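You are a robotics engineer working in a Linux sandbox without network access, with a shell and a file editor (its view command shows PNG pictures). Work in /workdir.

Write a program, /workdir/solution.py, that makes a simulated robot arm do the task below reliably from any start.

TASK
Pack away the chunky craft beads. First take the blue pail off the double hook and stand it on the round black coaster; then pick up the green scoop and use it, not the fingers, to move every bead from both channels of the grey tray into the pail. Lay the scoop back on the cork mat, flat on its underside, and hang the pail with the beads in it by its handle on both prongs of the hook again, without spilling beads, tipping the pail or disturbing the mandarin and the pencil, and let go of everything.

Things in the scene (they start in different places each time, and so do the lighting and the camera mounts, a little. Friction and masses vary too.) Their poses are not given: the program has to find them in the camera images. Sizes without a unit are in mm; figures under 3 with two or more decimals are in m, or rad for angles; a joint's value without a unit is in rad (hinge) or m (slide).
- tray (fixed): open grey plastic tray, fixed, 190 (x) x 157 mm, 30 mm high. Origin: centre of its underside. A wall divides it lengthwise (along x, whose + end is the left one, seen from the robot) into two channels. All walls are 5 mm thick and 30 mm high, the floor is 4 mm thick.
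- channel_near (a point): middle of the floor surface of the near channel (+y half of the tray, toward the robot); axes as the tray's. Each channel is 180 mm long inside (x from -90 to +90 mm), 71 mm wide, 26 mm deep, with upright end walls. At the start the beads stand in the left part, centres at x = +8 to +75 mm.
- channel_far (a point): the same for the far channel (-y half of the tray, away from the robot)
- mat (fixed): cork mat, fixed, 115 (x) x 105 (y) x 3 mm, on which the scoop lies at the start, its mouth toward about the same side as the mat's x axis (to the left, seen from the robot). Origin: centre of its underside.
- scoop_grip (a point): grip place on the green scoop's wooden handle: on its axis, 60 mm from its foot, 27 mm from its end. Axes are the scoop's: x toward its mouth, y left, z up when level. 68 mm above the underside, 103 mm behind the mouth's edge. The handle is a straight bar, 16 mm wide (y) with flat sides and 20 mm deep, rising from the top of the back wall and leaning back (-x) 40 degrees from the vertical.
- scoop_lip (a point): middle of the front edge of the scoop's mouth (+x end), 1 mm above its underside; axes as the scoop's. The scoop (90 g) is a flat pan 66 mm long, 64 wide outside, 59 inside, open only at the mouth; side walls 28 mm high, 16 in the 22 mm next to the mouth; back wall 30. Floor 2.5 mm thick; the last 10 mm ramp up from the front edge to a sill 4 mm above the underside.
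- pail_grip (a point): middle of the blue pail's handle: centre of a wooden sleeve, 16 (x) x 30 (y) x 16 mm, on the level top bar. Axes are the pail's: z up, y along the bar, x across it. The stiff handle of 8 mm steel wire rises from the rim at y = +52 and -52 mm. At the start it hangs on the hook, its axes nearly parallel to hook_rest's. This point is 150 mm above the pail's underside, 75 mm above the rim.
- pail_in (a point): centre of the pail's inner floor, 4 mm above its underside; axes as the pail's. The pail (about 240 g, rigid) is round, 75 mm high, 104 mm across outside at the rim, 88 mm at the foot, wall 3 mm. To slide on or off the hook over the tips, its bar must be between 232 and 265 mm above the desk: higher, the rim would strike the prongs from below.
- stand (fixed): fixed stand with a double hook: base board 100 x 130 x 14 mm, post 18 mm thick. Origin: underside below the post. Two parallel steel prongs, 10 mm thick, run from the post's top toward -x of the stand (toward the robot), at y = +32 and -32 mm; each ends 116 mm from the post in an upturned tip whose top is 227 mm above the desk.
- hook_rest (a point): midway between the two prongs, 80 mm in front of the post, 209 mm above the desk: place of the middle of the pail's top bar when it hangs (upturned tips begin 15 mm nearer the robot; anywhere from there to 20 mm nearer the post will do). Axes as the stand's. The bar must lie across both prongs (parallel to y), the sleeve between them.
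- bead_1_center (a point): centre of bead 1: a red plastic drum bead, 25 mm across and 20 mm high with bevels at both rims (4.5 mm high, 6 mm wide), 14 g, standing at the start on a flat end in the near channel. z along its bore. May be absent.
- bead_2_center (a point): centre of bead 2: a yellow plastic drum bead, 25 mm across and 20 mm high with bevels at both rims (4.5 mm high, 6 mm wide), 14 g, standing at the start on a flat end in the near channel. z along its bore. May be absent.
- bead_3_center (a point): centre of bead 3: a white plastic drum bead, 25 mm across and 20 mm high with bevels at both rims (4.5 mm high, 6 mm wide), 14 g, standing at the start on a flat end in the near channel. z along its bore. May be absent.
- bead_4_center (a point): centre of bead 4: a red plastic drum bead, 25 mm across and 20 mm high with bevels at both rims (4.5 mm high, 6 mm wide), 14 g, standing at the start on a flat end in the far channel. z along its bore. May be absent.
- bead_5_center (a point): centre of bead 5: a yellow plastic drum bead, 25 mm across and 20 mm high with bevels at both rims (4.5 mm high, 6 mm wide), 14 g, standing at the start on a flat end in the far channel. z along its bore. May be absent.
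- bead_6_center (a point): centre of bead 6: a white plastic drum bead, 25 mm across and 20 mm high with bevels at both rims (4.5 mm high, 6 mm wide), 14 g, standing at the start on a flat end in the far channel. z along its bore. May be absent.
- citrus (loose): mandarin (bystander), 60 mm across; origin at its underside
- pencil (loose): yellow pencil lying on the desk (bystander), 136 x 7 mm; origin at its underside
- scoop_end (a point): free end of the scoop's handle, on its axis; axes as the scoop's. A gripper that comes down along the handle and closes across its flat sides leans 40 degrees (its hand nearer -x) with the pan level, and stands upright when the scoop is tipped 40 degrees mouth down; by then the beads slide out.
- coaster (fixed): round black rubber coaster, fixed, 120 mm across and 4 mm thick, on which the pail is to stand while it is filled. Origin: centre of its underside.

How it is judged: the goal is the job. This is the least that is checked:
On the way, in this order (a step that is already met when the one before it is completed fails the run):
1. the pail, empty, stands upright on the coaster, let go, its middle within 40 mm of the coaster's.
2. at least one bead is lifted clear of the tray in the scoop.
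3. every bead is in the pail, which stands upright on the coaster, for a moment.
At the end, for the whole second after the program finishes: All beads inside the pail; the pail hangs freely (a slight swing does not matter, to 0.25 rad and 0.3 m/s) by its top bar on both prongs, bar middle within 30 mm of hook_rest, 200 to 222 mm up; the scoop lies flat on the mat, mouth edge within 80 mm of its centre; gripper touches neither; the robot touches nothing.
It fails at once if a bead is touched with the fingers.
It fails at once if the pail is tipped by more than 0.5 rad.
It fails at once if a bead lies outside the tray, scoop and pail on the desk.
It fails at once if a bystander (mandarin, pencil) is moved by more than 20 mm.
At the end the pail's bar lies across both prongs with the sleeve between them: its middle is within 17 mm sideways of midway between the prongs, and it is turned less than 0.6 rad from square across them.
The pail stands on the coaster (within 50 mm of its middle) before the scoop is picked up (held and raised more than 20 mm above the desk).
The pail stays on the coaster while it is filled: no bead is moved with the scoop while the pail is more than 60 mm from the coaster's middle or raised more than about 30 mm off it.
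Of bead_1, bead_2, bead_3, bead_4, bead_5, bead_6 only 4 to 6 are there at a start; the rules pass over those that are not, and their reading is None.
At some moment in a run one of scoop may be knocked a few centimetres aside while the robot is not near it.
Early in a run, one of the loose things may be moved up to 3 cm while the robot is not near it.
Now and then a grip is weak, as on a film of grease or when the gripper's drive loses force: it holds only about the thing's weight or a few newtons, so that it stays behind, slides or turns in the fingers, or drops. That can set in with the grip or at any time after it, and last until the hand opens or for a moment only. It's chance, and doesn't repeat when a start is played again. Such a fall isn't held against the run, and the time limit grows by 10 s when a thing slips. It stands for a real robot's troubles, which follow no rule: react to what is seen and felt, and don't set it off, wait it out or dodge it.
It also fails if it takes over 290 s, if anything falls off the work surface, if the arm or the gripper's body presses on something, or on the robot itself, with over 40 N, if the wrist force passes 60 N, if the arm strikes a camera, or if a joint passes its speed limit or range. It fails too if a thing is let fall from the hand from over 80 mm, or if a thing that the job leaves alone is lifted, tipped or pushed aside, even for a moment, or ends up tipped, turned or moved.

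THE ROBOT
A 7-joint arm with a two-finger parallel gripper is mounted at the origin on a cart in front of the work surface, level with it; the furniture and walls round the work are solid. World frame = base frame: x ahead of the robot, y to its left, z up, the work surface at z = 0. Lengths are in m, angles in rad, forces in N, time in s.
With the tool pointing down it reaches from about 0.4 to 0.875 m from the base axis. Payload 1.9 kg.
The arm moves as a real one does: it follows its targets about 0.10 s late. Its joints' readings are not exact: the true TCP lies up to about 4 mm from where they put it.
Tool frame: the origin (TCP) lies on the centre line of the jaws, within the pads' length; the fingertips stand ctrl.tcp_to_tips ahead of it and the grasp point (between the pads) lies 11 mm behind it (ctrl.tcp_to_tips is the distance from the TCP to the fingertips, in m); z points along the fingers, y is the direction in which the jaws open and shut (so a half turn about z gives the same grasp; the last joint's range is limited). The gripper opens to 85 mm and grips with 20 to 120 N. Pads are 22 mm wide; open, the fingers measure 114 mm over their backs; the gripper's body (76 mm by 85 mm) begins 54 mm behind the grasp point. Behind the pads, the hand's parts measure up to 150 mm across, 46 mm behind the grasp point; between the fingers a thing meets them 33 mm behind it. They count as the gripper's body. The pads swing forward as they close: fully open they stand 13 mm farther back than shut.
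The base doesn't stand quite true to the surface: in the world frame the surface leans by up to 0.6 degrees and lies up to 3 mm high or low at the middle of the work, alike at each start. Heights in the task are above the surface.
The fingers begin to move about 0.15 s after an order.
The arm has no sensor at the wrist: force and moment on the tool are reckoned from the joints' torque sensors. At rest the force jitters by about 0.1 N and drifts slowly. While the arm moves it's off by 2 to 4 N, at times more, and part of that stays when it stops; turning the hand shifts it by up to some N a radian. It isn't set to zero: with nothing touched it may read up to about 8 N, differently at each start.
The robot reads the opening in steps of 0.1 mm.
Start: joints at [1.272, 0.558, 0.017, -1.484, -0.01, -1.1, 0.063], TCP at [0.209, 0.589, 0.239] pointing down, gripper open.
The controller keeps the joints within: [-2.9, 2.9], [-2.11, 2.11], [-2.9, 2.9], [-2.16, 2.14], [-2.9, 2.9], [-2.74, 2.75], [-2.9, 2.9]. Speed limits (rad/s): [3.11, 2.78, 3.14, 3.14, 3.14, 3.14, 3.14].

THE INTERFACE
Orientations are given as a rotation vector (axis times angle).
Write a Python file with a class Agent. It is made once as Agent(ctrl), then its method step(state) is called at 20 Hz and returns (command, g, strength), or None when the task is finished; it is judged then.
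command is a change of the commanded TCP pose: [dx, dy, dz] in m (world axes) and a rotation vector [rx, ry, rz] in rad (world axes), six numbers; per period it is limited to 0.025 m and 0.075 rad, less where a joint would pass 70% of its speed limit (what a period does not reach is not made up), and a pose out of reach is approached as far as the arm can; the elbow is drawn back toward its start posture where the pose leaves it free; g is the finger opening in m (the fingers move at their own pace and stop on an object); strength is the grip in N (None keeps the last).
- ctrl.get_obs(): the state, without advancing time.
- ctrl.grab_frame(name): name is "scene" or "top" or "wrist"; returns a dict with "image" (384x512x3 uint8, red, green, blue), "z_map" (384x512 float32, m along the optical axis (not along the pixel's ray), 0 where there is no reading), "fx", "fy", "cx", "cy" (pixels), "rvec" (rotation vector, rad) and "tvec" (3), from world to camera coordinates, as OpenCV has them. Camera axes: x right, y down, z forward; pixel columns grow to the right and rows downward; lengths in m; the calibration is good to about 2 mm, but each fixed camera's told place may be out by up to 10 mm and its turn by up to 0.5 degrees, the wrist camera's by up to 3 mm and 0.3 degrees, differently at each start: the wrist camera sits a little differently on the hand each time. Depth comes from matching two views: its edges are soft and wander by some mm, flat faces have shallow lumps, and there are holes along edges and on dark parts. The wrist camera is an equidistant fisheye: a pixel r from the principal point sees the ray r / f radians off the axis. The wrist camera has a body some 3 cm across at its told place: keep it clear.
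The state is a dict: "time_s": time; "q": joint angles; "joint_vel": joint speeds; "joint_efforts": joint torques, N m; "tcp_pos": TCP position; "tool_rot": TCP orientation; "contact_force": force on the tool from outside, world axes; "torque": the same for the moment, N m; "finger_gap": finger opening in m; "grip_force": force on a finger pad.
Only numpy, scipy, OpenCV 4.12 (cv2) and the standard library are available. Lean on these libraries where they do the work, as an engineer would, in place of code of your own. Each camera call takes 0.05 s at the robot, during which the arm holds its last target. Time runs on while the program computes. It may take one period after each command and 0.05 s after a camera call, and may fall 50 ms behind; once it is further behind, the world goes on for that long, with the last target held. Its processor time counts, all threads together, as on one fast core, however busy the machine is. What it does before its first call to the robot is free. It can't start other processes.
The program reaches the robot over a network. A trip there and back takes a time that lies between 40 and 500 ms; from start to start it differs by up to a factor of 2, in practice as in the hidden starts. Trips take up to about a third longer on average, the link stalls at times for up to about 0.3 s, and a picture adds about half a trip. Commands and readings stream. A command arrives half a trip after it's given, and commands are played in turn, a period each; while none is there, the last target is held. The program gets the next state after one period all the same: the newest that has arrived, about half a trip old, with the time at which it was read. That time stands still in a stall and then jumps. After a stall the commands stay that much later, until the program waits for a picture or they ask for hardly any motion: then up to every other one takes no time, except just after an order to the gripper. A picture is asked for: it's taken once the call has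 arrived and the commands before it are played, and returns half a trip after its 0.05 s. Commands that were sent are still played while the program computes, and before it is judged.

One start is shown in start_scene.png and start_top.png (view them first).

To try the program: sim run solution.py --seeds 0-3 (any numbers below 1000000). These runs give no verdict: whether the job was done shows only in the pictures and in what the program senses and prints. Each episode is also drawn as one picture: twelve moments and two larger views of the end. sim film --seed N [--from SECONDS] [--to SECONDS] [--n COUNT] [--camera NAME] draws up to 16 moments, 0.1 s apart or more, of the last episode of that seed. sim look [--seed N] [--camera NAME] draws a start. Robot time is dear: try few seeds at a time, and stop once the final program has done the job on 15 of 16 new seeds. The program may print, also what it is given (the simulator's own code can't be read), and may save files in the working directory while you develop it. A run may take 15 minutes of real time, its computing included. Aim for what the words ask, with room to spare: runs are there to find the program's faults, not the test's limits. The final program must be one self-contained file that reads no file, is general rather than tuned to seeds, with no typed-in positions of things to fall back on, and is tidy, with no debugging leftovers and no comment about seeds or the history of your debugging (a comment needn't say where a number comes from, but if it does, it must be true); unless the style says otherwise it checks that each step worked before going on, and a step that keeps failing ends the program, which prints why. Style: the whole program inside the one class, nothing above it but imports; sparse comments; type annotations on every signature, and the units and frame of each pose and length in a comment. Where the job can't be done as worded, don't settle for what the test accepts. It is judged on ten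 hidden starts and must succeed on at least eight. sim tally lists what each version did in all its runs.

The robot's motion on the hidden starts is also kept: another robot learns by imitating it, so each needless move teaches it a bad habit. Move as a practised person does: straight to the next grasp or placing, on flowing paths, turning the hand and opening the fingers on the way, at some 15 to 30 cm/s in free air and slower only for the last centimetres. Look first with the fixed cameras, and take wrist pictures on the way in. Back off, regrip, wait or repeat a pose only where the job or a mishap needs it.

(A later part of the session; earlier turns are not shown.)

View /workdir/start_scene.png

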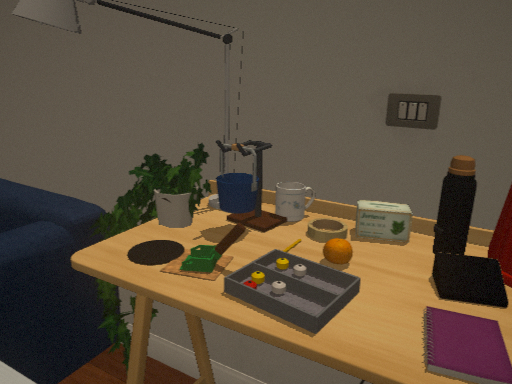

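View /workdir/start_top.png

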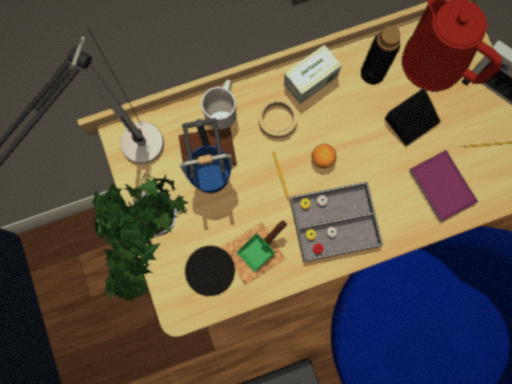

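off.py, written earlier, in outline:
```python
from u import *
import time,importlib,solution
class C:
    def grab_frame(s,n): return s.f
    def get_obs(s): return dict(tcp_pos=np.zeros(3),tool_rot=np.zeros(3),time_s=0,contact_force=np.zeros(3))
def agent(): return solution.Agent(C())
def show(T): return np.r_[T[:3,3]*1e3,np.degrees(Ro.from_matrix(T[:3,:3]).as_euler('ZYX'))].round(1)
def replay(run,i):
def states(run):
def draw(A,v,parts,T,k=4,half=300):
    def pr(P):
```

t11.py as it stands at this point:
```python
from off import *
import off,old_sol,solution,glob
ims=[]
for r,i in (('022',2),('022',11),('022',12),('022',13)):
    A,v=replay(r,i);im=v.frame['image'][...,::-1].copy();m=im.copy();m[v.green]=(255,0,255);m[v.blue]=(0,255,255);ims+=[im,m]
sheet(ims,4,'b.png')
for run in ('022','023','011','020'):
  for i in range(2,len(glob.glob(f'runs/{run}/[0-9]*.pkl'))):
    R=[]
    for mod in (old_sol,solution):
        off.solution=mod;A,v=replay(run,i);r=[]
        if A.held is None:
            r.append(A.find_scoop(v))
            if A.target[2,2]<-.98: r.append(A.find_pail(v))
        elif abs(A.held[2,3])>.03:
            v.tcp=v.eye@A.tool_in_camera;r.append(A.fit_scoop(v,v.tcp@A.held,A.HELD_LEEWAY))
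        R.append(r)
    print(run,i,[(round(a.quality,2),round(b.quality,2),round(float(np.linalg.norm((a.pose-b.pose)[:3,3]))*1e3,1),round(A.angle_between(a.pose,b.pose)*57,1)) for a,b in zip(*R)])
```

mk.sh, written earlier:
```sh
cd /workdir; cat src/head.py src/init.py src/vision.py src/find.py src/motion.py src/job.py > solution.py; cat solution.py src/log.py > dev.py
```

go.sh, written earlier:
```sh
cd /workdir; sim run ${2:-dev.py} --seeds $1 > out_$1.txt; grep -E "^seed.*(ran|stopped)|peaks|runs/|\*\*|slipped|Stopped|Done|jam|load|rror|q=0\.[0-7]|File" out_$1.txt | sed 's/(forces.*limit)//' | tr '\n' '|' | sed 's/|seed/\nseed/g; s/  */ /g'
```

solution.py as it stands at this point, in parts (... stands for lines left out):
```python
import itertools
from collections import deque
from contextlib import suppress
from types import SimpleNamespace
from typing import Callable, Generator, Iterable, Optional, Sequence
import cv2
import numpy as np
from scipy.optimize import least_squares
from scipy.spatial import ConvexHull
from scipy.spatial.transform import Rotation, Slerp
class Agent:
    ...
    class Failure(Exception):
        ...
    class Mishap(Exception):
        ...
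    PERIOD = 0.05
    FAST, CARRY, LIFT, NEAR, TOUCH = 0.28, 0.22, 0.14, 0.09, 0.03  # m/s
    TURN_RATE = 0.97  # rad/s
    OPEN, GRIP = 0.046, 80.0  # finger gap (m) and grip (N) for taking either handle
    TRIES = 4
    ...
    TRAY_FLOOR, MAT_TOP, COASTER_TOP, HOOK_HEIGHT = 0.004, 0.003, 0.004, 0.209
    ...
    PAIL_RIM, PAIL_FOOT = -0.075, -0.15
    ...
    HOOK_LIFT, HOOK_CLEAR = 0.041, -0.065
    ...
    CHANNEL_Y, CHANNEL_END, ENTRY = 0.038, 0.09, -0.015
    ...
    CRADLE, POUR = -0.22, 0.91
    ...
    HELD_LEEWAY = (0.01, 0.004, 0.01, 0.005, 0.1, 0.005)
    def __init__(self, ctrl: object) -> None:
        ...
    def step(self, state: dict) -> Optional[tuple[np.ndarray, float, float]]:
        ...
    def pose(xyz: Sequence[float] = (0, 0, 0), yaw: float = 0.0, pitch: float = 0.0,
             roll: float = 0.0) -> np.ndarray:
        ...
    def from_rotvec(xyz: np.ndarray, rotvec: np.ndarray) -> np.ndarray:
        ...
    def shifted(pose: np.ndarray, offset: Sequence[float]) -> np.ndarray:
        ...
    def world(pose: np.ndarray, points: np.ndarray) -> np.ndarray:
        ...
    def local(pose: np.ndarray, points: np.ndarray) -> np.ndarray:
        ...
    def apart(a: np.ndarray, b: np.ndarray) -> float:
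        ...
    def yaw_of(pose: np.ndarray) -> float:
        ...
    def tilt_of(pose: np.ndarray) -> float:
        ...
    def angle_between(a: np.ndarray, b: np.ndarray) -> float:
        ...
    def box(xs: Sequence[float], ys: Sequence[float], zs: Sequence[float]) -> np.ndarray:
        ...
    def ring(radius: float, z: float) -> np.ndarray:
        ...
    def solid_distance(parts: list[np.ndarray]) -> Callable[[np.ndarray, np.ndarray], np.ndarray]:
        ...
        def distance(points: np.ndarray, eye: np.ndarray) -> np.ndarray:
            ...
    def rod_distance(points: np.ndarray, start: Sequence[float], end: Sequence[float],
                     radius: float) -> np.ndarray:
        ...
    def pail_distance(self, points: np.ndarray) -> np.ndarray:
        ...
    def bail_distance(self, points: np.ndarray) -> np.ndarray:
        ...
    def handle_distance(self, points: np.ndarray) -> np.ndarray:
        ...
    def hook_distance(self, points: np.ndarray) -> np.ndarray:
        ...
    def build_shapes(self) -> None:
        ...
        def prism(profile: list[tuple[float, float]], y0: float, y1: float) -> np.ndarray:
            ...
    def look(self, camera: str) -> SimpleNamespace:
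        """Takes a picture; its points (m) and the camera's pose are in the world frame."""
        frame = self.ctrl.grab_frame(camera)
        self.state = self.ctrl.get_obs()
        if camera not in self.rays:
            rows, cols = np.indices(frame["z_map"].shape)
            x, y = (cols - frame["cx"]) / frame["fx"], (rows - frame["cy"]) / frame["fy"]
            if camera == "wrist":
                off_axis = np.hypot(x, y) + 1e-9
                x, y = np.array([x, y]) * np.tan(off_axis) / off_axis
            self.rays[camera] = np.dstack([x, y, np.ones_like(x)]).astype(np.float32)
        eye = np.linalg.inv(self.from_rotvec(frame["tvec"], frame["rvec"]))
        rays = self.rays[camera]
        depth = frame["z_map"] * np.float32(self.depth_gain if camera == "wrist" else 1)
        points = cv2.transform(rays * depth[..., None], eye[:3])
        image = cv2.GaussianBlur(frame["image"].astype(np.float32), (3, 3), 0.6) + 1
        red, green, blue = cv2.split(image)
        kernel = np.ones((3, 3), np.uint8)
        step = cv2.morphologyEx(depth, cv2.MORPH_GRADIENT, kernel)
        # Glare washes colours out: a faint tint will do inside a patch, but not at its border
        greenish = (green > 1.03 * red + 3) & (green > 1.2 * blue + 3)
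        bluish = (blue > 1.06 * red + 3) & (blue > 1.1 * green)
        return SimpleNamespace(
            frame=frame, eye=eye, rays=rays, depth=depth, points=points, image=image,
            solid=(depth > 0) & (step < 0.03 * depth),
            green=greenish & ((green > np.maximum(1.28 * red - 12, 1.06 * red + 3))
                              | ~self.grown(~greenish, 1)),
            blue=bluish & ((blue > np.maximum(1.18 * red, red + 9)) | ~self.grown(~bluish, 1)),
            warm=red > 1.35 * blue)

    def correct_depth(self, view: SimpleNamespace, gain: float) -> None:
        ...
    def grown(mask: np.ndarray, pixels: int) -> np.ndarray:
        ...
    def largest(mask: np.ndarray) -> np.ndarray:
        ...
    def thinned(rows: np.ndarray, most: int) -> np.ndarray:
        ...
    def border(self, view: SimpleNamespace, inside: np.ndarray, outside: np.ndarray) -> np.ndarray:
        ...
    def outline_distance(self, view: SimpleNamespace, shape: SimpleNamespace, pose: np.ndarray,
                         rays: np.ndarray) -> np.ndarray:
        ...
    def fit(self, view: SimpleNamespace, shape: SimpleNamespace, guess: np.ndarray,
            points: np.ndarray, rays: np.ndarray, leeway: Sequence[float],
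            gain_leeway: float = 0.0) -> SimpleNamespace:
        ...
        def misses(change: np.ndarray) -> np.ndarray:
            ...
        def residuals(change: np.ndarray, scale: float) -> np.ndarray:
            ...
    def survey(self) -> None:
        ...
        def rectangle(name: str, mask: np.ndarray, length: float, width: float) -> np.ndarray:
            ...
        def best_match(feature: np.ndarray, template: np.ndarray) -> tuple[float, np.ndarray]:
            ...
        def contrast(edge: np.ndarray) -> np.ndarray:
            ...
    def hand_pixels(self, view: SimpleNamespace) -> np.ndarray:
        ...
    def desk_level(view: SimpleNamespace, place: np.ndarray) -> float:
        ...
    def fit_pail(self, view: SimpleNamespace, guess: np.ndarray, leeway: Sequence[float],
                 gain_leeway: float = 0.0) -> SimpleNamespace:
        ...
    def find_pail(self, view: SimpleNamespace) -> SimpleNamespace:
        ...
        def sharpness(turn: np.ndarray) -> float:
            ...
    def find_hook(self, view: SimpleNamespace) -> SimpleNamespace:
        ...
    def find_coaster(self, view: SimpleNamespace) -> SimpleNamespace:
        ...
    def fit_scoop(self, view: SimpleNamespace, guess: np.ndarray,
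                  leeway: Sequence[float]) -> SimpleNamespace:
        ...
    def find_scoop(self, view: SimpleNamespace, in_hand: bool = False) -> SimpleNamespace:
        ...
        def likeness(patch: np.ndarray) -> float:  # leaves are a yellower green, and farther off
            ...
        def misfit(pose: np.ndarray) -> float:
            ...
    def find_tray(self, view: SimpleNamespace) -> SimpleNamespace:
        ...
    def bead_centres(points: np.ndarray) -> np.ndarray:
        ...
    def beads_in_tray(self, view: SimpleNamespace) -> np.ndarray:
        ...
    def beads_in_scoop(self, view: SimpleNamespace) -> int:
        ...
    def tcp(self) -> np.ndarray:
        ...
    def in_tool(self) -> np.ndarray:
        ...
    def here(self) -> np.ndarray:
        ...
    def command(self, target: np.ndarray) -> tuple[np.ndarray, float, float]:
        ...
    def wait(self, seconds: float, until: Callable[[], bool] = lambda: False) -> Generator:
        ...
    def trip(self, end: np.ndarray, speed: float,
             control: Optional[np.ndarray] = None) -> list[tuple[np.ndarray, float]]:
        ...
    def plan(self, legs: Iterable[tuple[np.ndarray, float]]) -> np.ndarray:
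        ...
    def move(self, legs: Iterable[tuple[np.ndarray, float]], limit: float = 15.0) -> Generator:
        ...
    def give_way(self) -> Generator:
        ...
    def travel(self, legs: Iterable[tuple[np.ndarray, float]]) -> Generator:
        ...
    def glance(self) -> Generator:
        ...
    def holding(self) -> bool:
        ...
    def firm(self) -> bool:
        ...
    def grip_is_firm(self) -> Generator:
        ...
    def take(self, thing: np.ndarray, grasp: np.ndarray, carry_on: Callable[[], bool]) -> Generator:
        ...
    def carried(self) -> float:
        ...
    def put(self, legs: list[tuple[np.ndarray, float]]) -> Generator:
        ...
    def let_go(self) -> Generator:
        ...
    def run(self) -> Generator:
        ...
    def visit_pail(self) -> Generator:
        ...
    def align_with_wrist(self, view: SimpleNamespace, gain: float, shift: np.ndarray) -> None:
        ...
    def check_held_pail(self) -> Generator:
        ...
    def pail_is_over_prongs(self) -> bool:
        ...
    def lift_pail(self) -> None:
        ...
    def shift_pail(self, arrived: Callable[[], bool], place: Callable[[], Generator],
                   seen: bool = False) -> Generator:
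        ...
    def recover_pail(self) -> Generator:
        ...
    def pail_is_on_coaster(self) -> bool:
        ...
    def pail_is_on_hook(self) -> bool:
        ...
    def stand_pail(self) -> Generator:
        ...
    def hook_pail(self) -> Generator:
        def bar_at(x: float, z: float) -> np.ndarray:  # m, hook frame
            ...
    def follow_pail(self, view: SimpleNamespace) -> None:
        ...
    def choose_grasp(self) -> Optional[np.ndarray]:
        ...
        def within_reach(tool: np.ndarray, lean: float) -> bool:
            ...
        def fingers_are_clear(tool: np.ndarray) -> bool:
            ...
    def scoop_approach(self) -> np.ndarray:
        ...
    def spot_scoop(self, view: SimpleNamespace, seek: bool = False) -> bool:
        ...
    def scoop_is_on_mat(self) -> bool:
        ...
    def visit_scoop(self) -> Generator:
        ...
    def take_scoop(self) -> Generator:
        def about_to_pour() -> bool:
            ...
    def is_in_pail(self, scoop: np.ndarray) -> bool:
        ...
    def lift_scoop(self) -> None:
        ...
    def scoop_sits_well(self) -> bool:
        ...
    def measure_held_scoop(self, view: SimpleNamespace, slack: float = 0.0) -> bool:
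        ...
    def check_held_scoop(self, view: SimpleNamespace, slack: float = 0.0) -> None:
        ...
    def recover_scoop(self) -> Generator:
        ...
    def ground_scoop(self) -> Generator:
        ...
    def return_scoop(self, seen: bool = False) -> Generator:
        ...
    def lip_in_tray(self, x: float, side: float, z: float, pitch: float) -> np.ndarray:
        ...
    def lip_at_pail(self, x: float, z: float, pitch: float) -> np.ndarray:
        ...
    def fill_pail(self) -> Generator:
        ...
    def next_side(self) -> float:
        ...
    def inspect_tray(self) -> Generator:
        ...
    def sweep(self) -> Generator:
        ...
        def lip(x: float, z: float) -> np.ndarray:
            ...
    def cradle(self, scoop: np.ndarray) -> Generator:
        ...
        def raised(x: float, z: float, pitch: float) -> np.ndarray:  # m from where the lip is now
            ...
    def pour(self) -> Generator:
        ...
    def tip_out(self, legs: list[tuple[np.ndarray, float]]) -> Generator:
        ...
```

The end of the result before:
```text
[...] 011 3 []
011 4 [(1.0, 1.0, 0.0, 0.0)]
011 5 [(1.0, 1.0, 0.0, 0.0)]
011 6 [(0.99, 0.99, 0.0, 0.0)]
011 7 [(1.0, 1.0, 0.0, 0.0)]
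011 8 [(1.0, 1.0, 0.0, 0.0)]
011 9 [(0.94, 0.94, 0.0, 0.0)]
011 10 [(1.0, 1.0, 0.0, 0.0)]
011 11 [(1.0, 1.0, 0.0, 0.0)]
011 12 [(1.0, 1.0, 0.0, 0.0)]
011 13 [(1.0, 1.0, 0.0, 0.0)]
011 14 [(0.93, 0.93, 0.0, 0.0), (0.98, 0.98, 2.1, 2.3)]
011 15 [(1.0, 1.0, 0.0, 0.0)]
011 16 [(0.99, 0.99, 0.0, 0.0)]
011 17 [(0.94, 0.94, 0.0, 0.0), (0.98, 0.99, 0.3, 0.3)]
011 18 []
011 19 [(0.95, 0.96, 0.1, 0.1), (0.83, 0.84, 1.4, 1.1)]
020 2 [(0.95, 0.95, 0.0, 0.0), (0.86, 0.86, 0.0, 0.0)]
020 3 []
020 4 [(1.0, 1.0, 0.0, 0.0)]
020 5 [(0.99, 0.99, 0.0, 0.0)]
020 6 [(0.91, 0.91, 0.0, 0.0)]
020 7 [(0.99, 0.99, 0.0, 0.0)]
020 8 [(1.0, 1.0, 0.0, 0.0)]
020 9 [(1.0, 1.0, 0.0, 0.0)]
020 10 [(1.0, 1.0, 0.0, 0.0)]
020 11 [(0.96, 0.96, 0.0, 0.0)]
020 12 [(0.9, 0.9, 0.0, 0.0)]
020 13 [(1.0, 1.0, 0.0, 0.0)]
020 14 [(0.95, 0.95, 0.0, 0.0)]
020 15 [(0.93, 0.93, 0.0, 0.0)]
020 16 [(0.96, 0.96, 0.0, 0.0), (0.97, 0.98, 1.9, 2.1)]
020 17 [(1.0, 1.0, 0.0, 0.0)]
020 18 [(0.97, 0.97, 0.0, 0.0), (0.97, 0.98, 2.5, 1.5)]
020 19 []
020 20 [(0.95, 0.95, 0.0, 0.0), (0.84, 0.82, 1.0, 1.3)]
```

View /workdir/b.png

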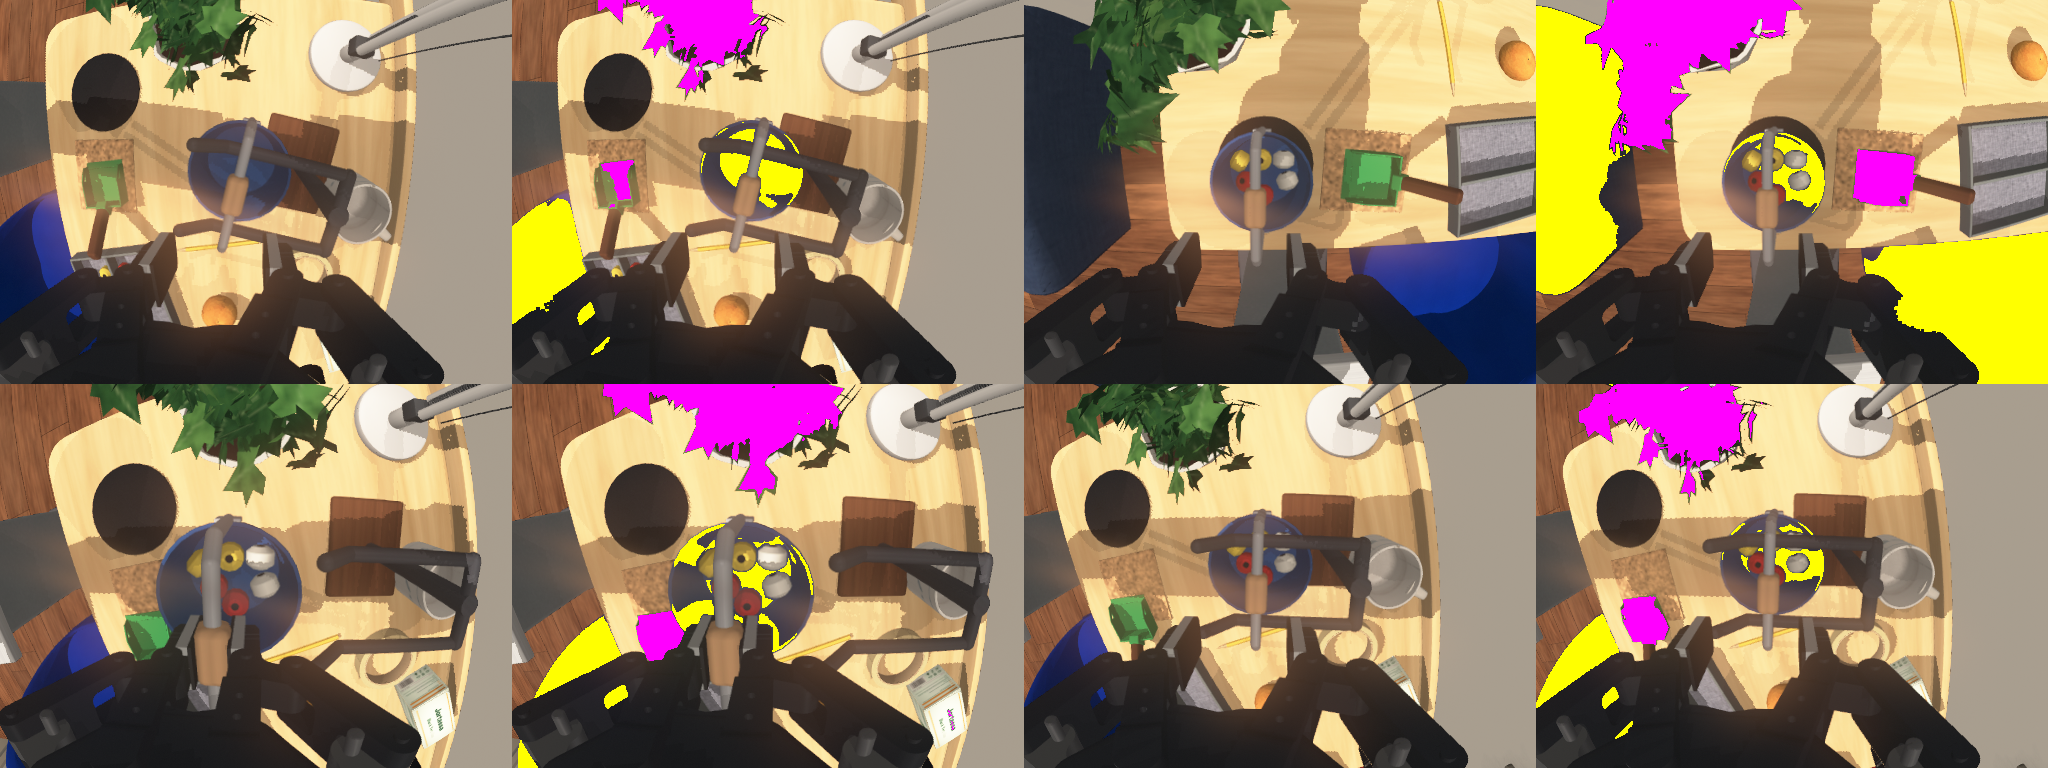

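```bash
cd /workdir && python3 - <<'EOF'
from off import *
for r,i,P in (('022',13,[(195,175),(205,205),(280,200),(290,170),(240,165),(320,200),(245,185),(125,125),(300,130)]),('022',2,[(92,190),(120,200),(100,170),(200,190),(220,205),(85,150)]),('022',12,[(175,200),(290,230),(185,245),(212,190)]),('022',11,[(205,200),(470,160),(470,200),(445,150)])):
    A,v=replay(r,i);print(r,i,[v.image[y,x].round().astype(int).tolist() for x,y in P])
import glob
for run in ['%03d'%k for k in range(4,27)]:
    for i in (5,):
        A,v=replay(run,i);q=A.local(A.tray,v.points);k=v.solid&(abs(q[...,0])<.09)&(abs(q[...,1])<.075)&(q[...,2]<.035)&~v.green
        im=v.image[k];print(run,np.percentile(im[:,2]/im[:,0],(50,95)).round(2),np.percentile(im[:,2]/im[:,1],(50,95)).round(2),end=' | ')
EOF
```

```text
022 13 [[73, 64, 71], [124, 93, 81], [66, 60, 70], [85, 56, 42], [145, 123, 70], [74, 58, 48], [110, 46, 42], [103, 82, 60], [106, 69, 48]]
022 2 [[134, 124, 76], [142, 139, 83], [117, 131, 75], [108, 83, 77], [130, 100, 87], [177, 130, 87]]
022 12 [[83, 74, 76], [102, 80, 76], [103, 98, 92], [149, 141, 134]]
022 11 [[144, 107, 95], [113, 108, 110], [172, 163, 168], [164, 153, 156]]
004 [0.87 0.88] [0.93 0.94] | 005 [0.96 0.97] [0.98 0.98] | 006 [0.96 0.97] [0.98 0.99] | 007 [0.93 0.93] [0.96 0.97] | 008 [0.96 0.97] [1.   1.01] | 009 [0.89 0.9 ] [0.93 0.94] | 010 [0.87 0.88] [0.93 0.94] | 011 [0.91 0.93] [0.93 0.94] | 012 [0.91 0.92] [0.96 0.97] | 013 [0.93 0.95] [0.96 0.98] | 014 [0.96 0.97] [0.98 0.98] | 015 [0.97 0.98] [1.01 1.02] | 016 [0.86 0.91] [0.96 0.97] | 017 [0.91 0.93] [0.97 0.97] | 018 [0.93 0.94] [0.94 0.95] | 019 [0.86 0.91] [0.95 0.97] | 020 [0.91 0.93] [0.97 0.97] | 021 [0.87 0.91] [0.96 0.97] | 022 [0.95 0.97] [0.99 1.02] | 023 [0.83 0.87] [0.91 0.92] | 024 [0.91 0.92] [0.93 0.93] | 025 [0.93 0.94] [0.97 0.98] | 026 [0.93 0.96] [0.97 0.98] |
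```

```bash
cd /workdir && sed -i 's/bluish = (blue > 1.06 \* red + 3)/bluish = (blue > 0.9 * red + 5)/' src/vision.py && sh mk.sh && python3 t11.py | grep "), (" ; sh go.sh 200-203 solution.py
```

```text
022 2 [(0.8, 0.83, 13.2, 5.9), (0.86, 0.87, 0.7, 0.2)]
022 11 [(0.89, 0.95, 0.1, 0.0), (0.95, 0.96, 0.7, 0.8)]
022 13 [(0.91, 0.89, 0.6, 2.1), (0.77, 0.76, 1.6, 1.4)]
023 2 [(0.93, 0.94, 0.0, 0.1), (0.87, 0.89, 0.8, 0.2)]
023 11 [(0.96, 0.98, 0.1, 0.2), (0.97, 0.97, 0.5, 0.4)]
023 13 [(0.93, 0.93, 0.0, 0.0), (0.8, 0.81, 0.5, 0.3)]
011 2 [(0.94, 0.94, 0.0, 0.0), (0.89, 0.87, 1.3, 5.8)]
011 14 [(0.93, 0.93, 0.0, 0.0), (0.98, 0.98, 1.7, 1.7)]
011 17 [(0.94, 0.94, 0.0, 0.0), (0.98, 0.98, 0.5, 0.5)]
011 19 [(0.95, 0.96, 0.1, 0.1), (0.83, 0.84, 1.4, 1.1)]
020 2 [(0.95, 0.95, 0.0, 0.0), (0.86, 0.86, 0.0, 0.0)]
020 16 [(0.96, 0.96, 0.0, 0.0), (0.97, 0.99, 2.2, 2.5)]
020 18 [(0.97, 0.97, 0.0, 0.0), (0.97, 0.98, 2.5, 1.5)]
020 20 [(0.95, 0.95, 0.0, 0.0), (0.84, 0.82, 1.0, 1.3)]
seed 200: ran (50.79 s, 1.16 s of it while the program computed)| peaks : {'wrist_N': 24.44, 'joint_speed': 0.61}| The pail slipped or met something.| Done.
seed 201: ran (58.63 s, 1.12 s of it while the program computed)| peaks : {'wrist_N': 22.46, 'joint_speed': 0.52}| Done.
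seed 202: ran (55.59 s, 1.14 s of it while the program computed)| peaks : {'wrist_N': 13.39, 'joint_speed': 0.63}| Done.
seed 203: ran (59.0 s, 1.12 s of it while the program computed)| peaks : {'wrist_N': 19.31, 'joint_speed': 0.49}| The pail slipped or met something.| Done.|
```

```bash
cd /workdir && cat > ends.py <<'EOF'
import sys,glob,cv2,numpy as np,os
ims=[]
for s in sys.argv[1:]:
    f=max(glob.glob(f'pics/film_*_{s}.png'),key=os.path.getmtime);im=cv2.imread(f)[675:].copy();cv2.putText(im,s,(500,30),0,1,(0,255,255),2);ims.append(im)
ims+=[ims[0]*0]*(len(ims)%2)
cv2.imwrite('b.png',np.vstack([np.hstack(ims[i:i+2]) for i in range(0,len(ims),2)]))
EOF
python3 ends.py 200 201 202 203
```

View /workdir/b.png

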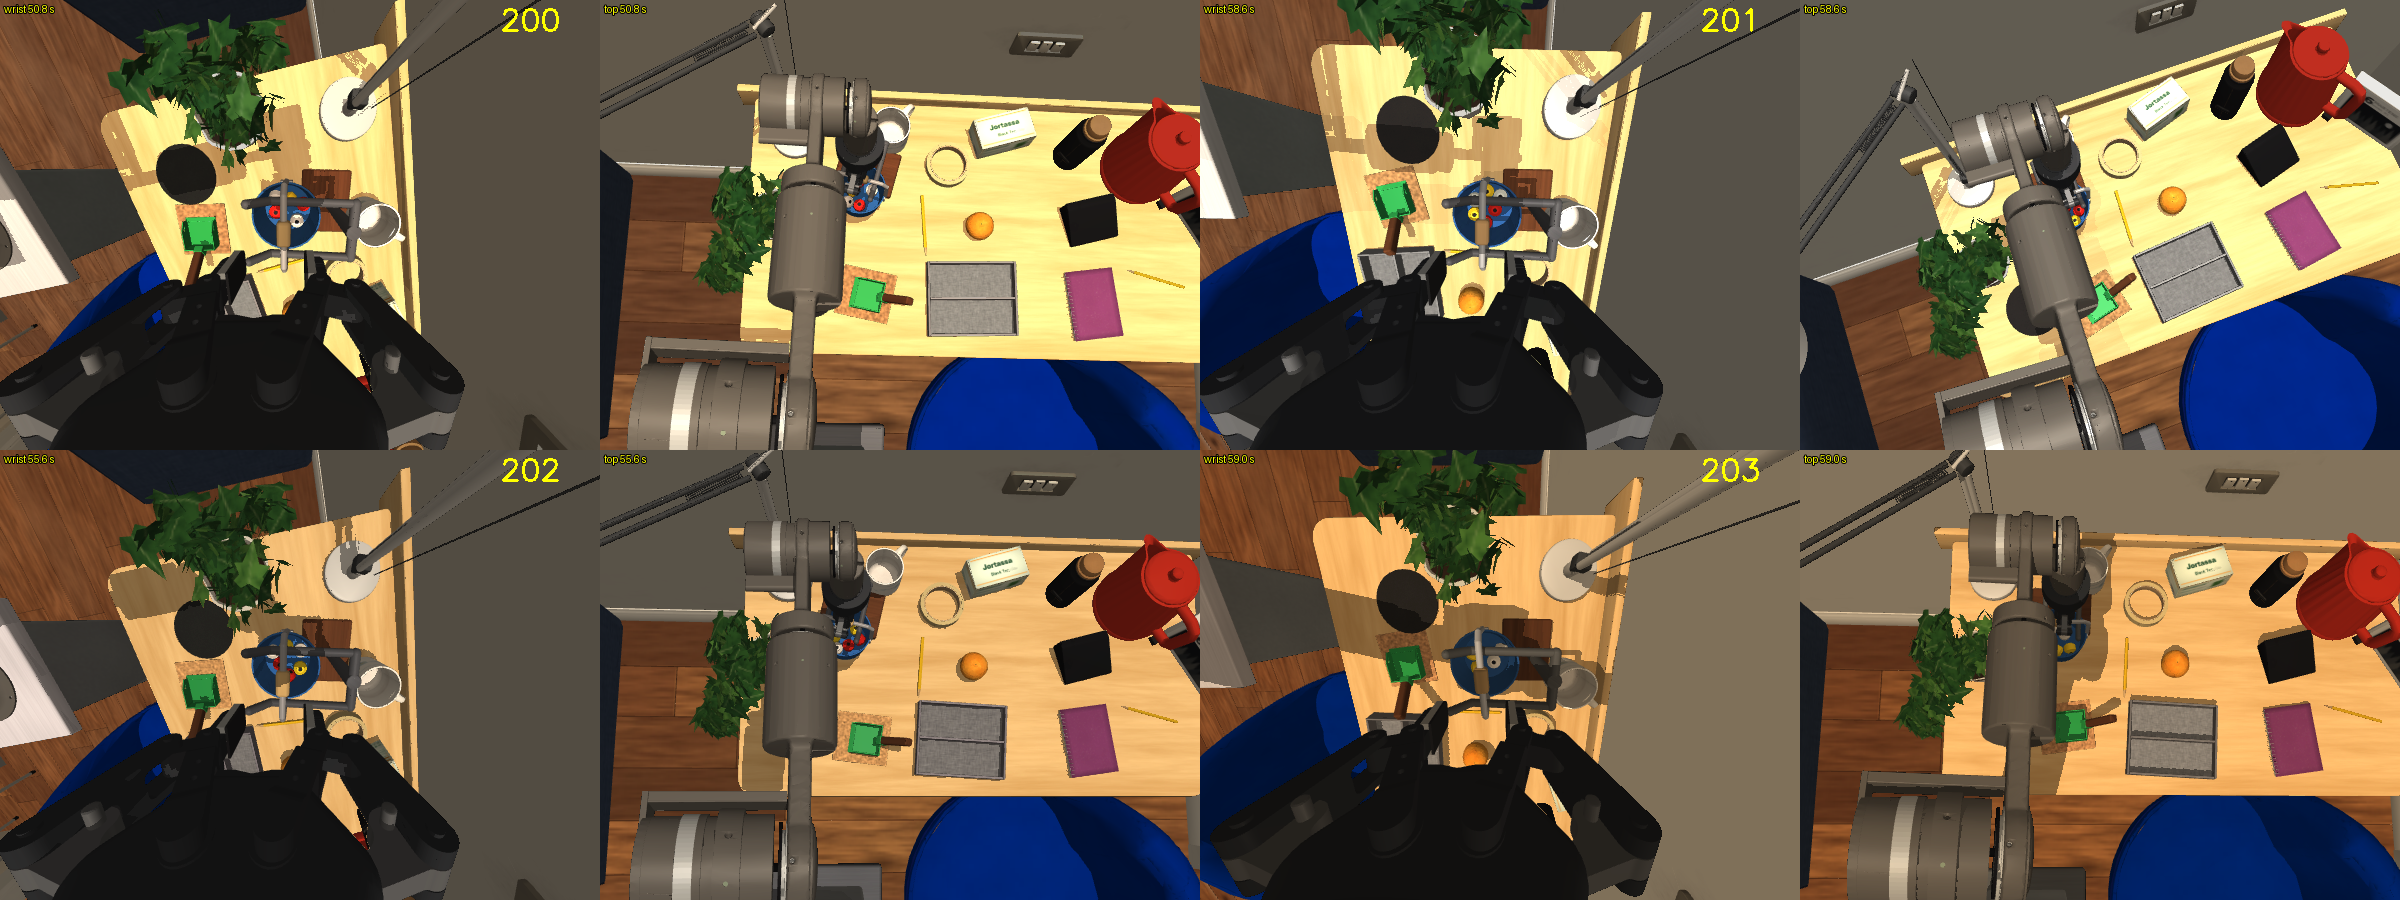

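```bash
cd /workdir && sh go.sh 204-207 solution.py; python3 ends.py 204 205 206 207
```

View /workdir/b.png

```text
seed 204: ran (55.27 s, 1.31 s of it while the program computed)| peaks : {'wrist_N': 18.4, 'joint_speed': 0.49}| Done.
seed 205: ran (60.85 s, 1.27 s of it while the program computed)| peaks : {'wrist_N': 18.8, 'joint_speed': 0.55}| Done.
seed 206: stopped at 29.44 s: the force at the wrist passed 60 N (29.44 s, 0.77 s of it while the program computed)| peaks : {'wrist_N': 65.59, 'joint_speed': 0.48}| The scoop slipped or met something.| The scoop slipped or met something.
seed 207: ran (48.41 s, 1.15 s of it while the program computed)| peaks : {'wrist_N': 12.57, 'joint_speed': 0.58}| Done.|
```

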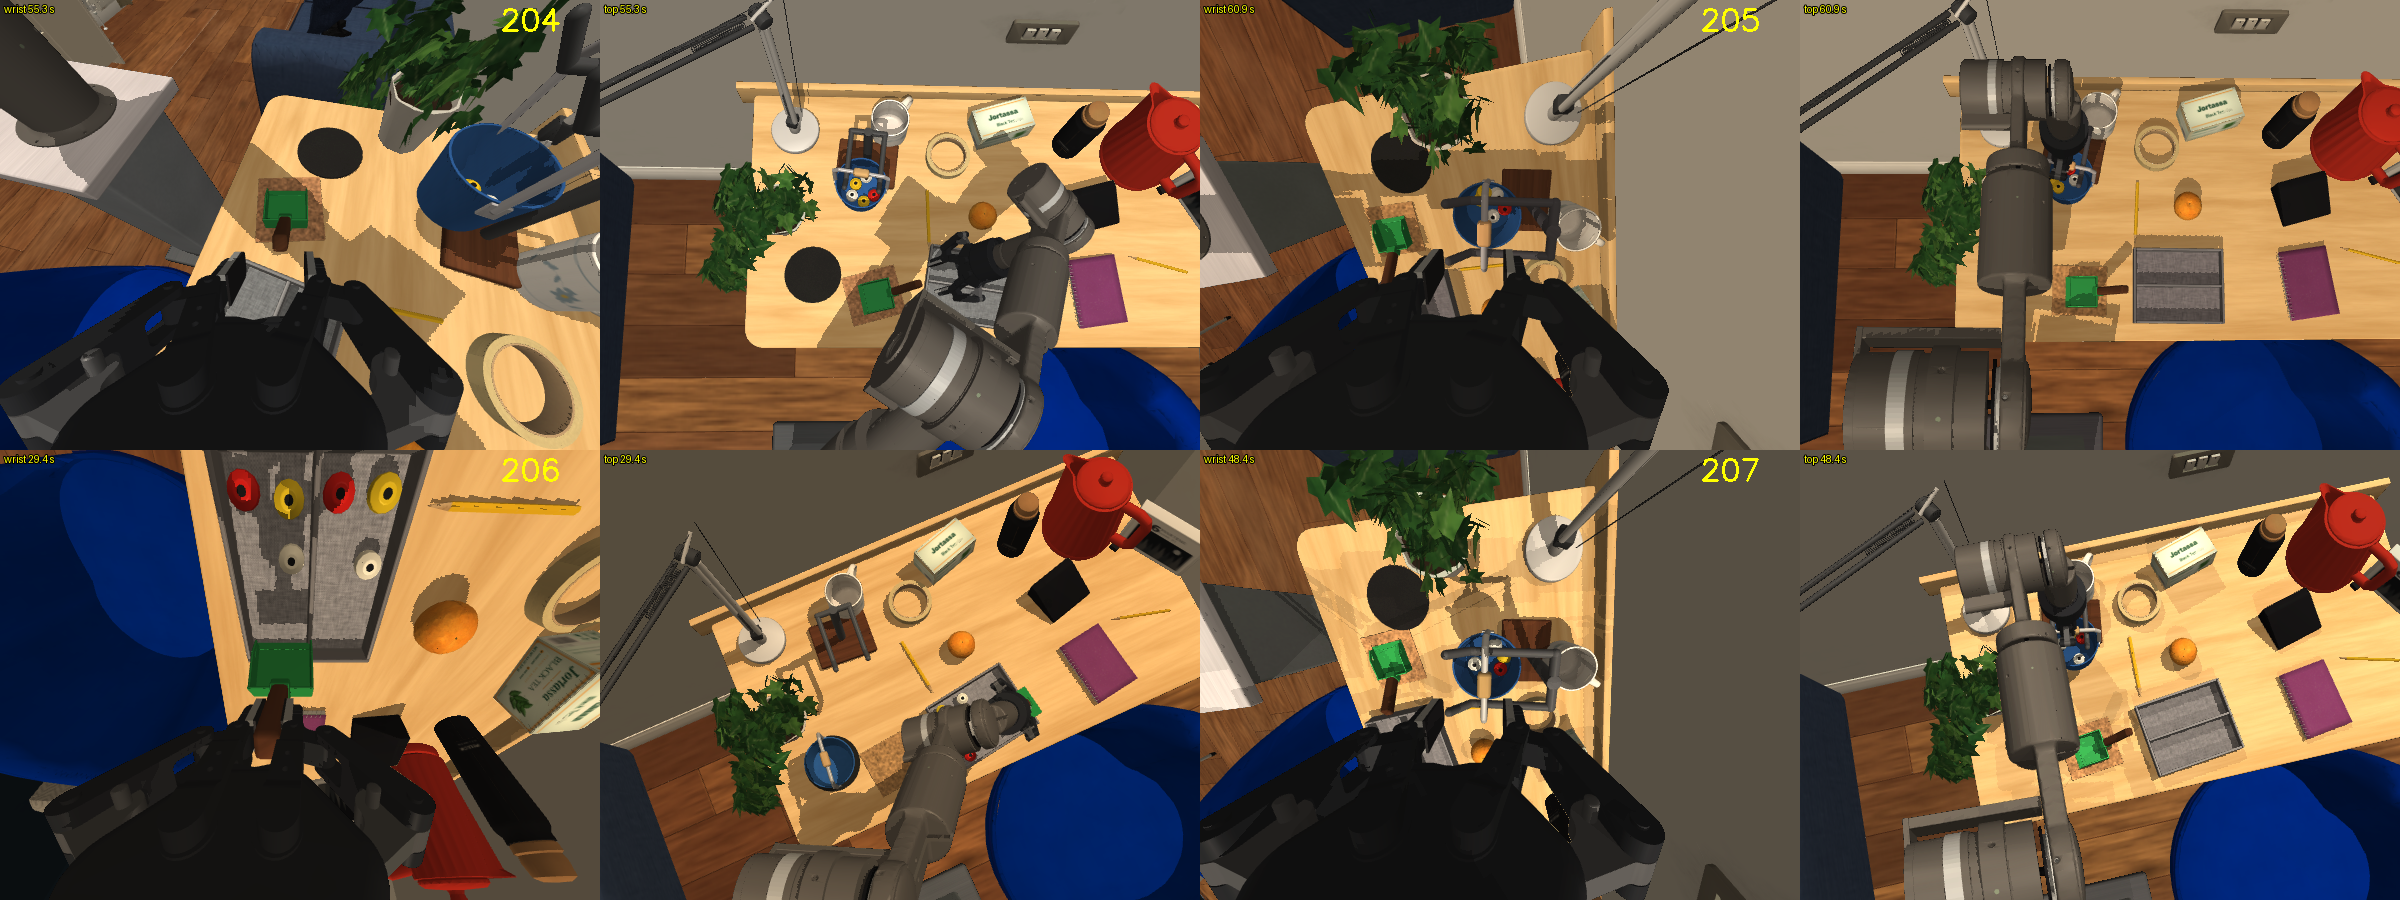

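```bash
cd /workdir && sim film --seed 206 --from 14 --to 29.4 --n 16 --camera scene; sim film --seed 206 --from 14 --to 29.4 --n 16 --camera wrist
```

```text
picture: /workdir/pics/part_6_206.png
picture: /workdir/pics/part_7_206.png
```

View /workdir/pics/part_6_206.png

View /workdir/pics/part_7_206.png

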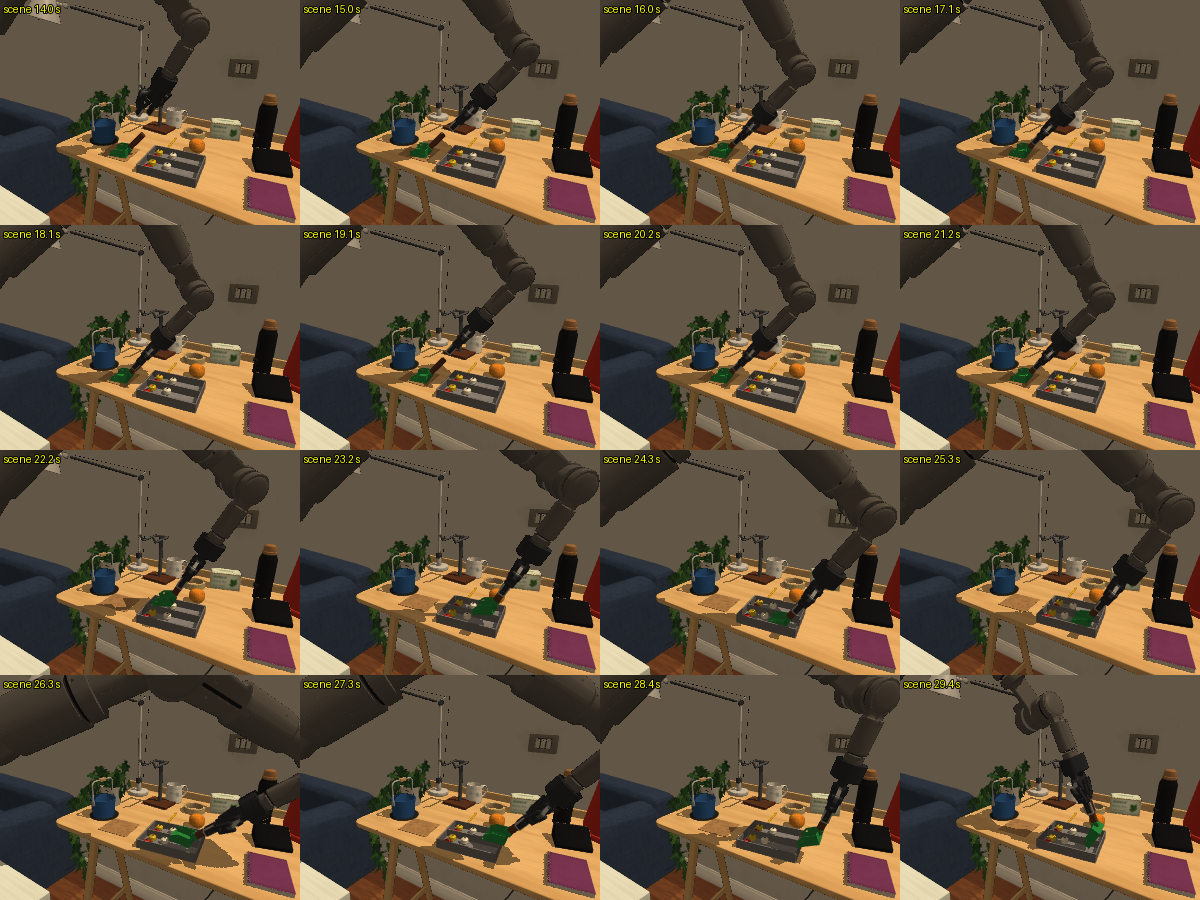

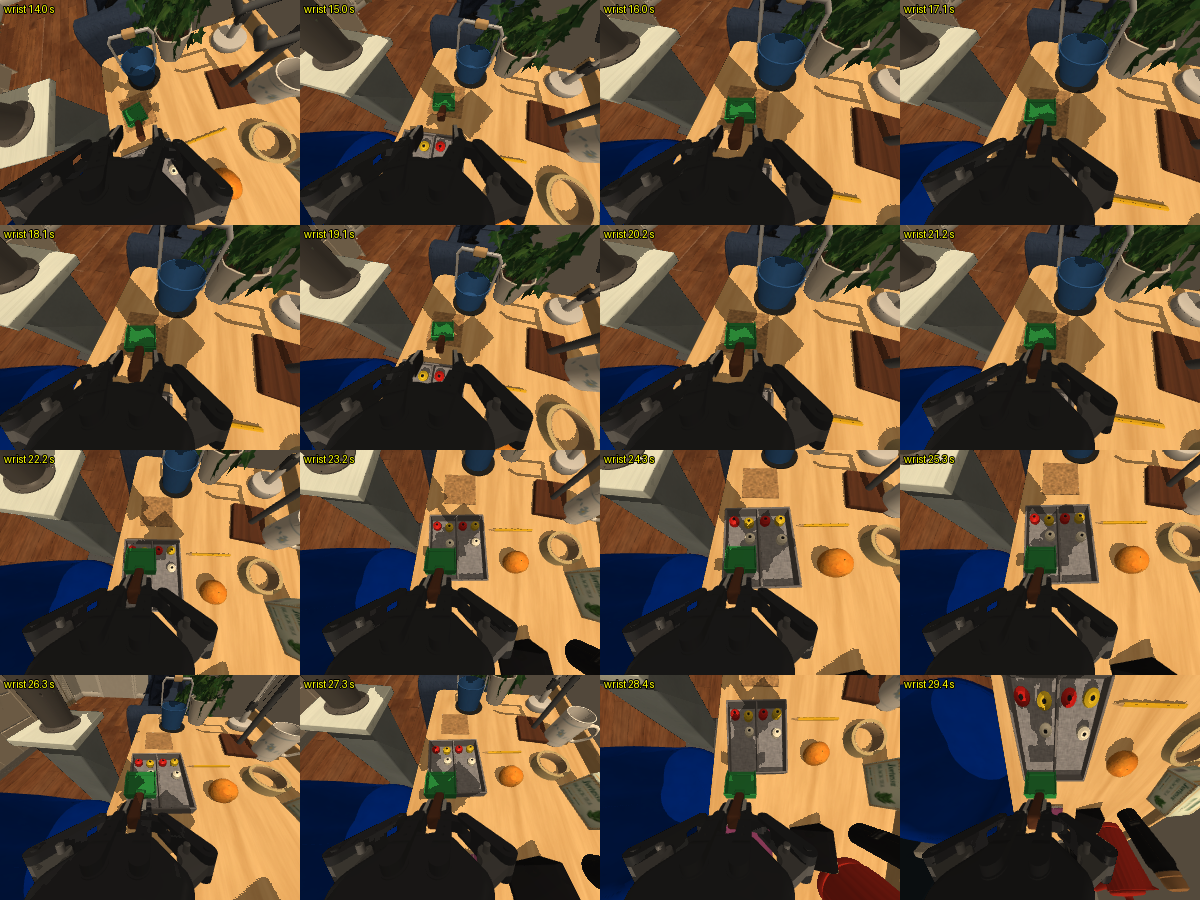

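```bash
cd /workdir && cat dev.py > injH.py && cat >> injH.py <<'EOF'
B2=Agent
class Agent(B2):
    k=0
    def inspect_tray(s):
        s.k+=1
        if s.k==2: s.unsure=True
        yield from super().inspect_tray()
EOF
sh go.sh 206 injH.py; echo; grep beads out_206.txt
```

```text
seed 206: ran (71.14 s, 1.77 s of it while the program computed)| peaks : {'wrist_N': 46.79, 'joint_speed': 0.51}| /workdir/runs/027| 18.4 held True load 0 [466.9 -324.5 50.1 97.5 12.3 -0.1] d=[-0.1 -0.1 -1.0 -0.0 -0.3 0.0] q=1.00| ** bump 19.5333 [ 12.8 -11.7 21.9]| The scoop slipped or met something.| 20.7 held True load 1 [460.0 -287.2 -0.2 97.1 2.2 0.3] d=[3.7 0.3 6.3 -0.0 -2.9 -0.0] q=1.00| 22.1 held True load 0 [457.9 -308.3 48.4 97.3 -12.5 0.7] d=[0.3 0.1 -0.2 -0.0 -0.1 -0.1] q=1.00| 23.5 held True load 0 [479.4 -401.9 48.8 96.3 22.5 -0.8] d=[0.0 -0.2 -0.1 -0.1 0.1 -0.0] q=1.00| ** bump 25.2667 [ 0.9 -5.4 24.5]| The scoop slipped or met something.| 26.4 held True load 1 [456.1 -274.8 1.4 100.3 -1.6 0.1] d=[3.7 0.2 7.3 -0.0 -3.5 0.0] q=1.00| 27.8 held True load 0 [457.4 -294.8 50.7 100.8 -12.3 0.3] d=[0.1 -0.3 -0.4 0.1 0.1 -0.0] q=1.00| 29.2 held True load 0 [488.0 -403.1 43.7 100.1 22.1 -0.7] d=[0.1 0.1 0.8 0.1 -0.2 -0.0] q=1.00| 33.8 held True load 3 [450.7 -223.5 50.0 98.6 -11.4 -0.0] d=[-1.8 0.1 -0.8 0.1 1.2 -0.0] q=1.00| 36.9 held True load 0 [529.9 33.7 68.2 84.1 50.9 0.4] d=[0.0 0.0 0.0 0.0 0.0 0.0] q=1.00| 39.4 held True load 0 [538.5 -309.1 41.3 98.3 11.2 0.7] d=[0.9 0.3 1.2 0.0 -0.9 0.0] q=1.00| 43.6 held True load 3 [526.3 -213.5 50.3 98.6 -11.6 0.0] d=[-1.4 0.1 -0.6 0.1 1.0 -0.1] q=1.00| 46.6 held True load 0 [532.5 30.7 68.2 83.7 51.0 0.3] d=[-0.0 -0.0 -0.0 0.0 0.0 -0.0] q=1.00| 69.5 find_pail [710.7 -93.2 202.4 -4.5 -0.9 -0.4] d=[-1.4 1.9 -2.7 -2.4 -0.9 -0.4] q=0.79| Done.|
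    beads 6 [[0.016, -0.056], [0.065, 0.057], [0.009, 0.019], [0.061, 0.021], [0.066, -0.019], [0.068, -0.056]]
    beads 6 [[0.012, -0.055], [0.027, 0.019], [0.063, 0.019], [0.063, -0.057], [0.069, 0.056], [0.064, -0.02]]
    beads 2 [[0.014, -0.053], [0.039, 0.021]]
    beads 3 [[0.014, -0.054], [0.067, -0.019], [0.066, -0.055]]
```

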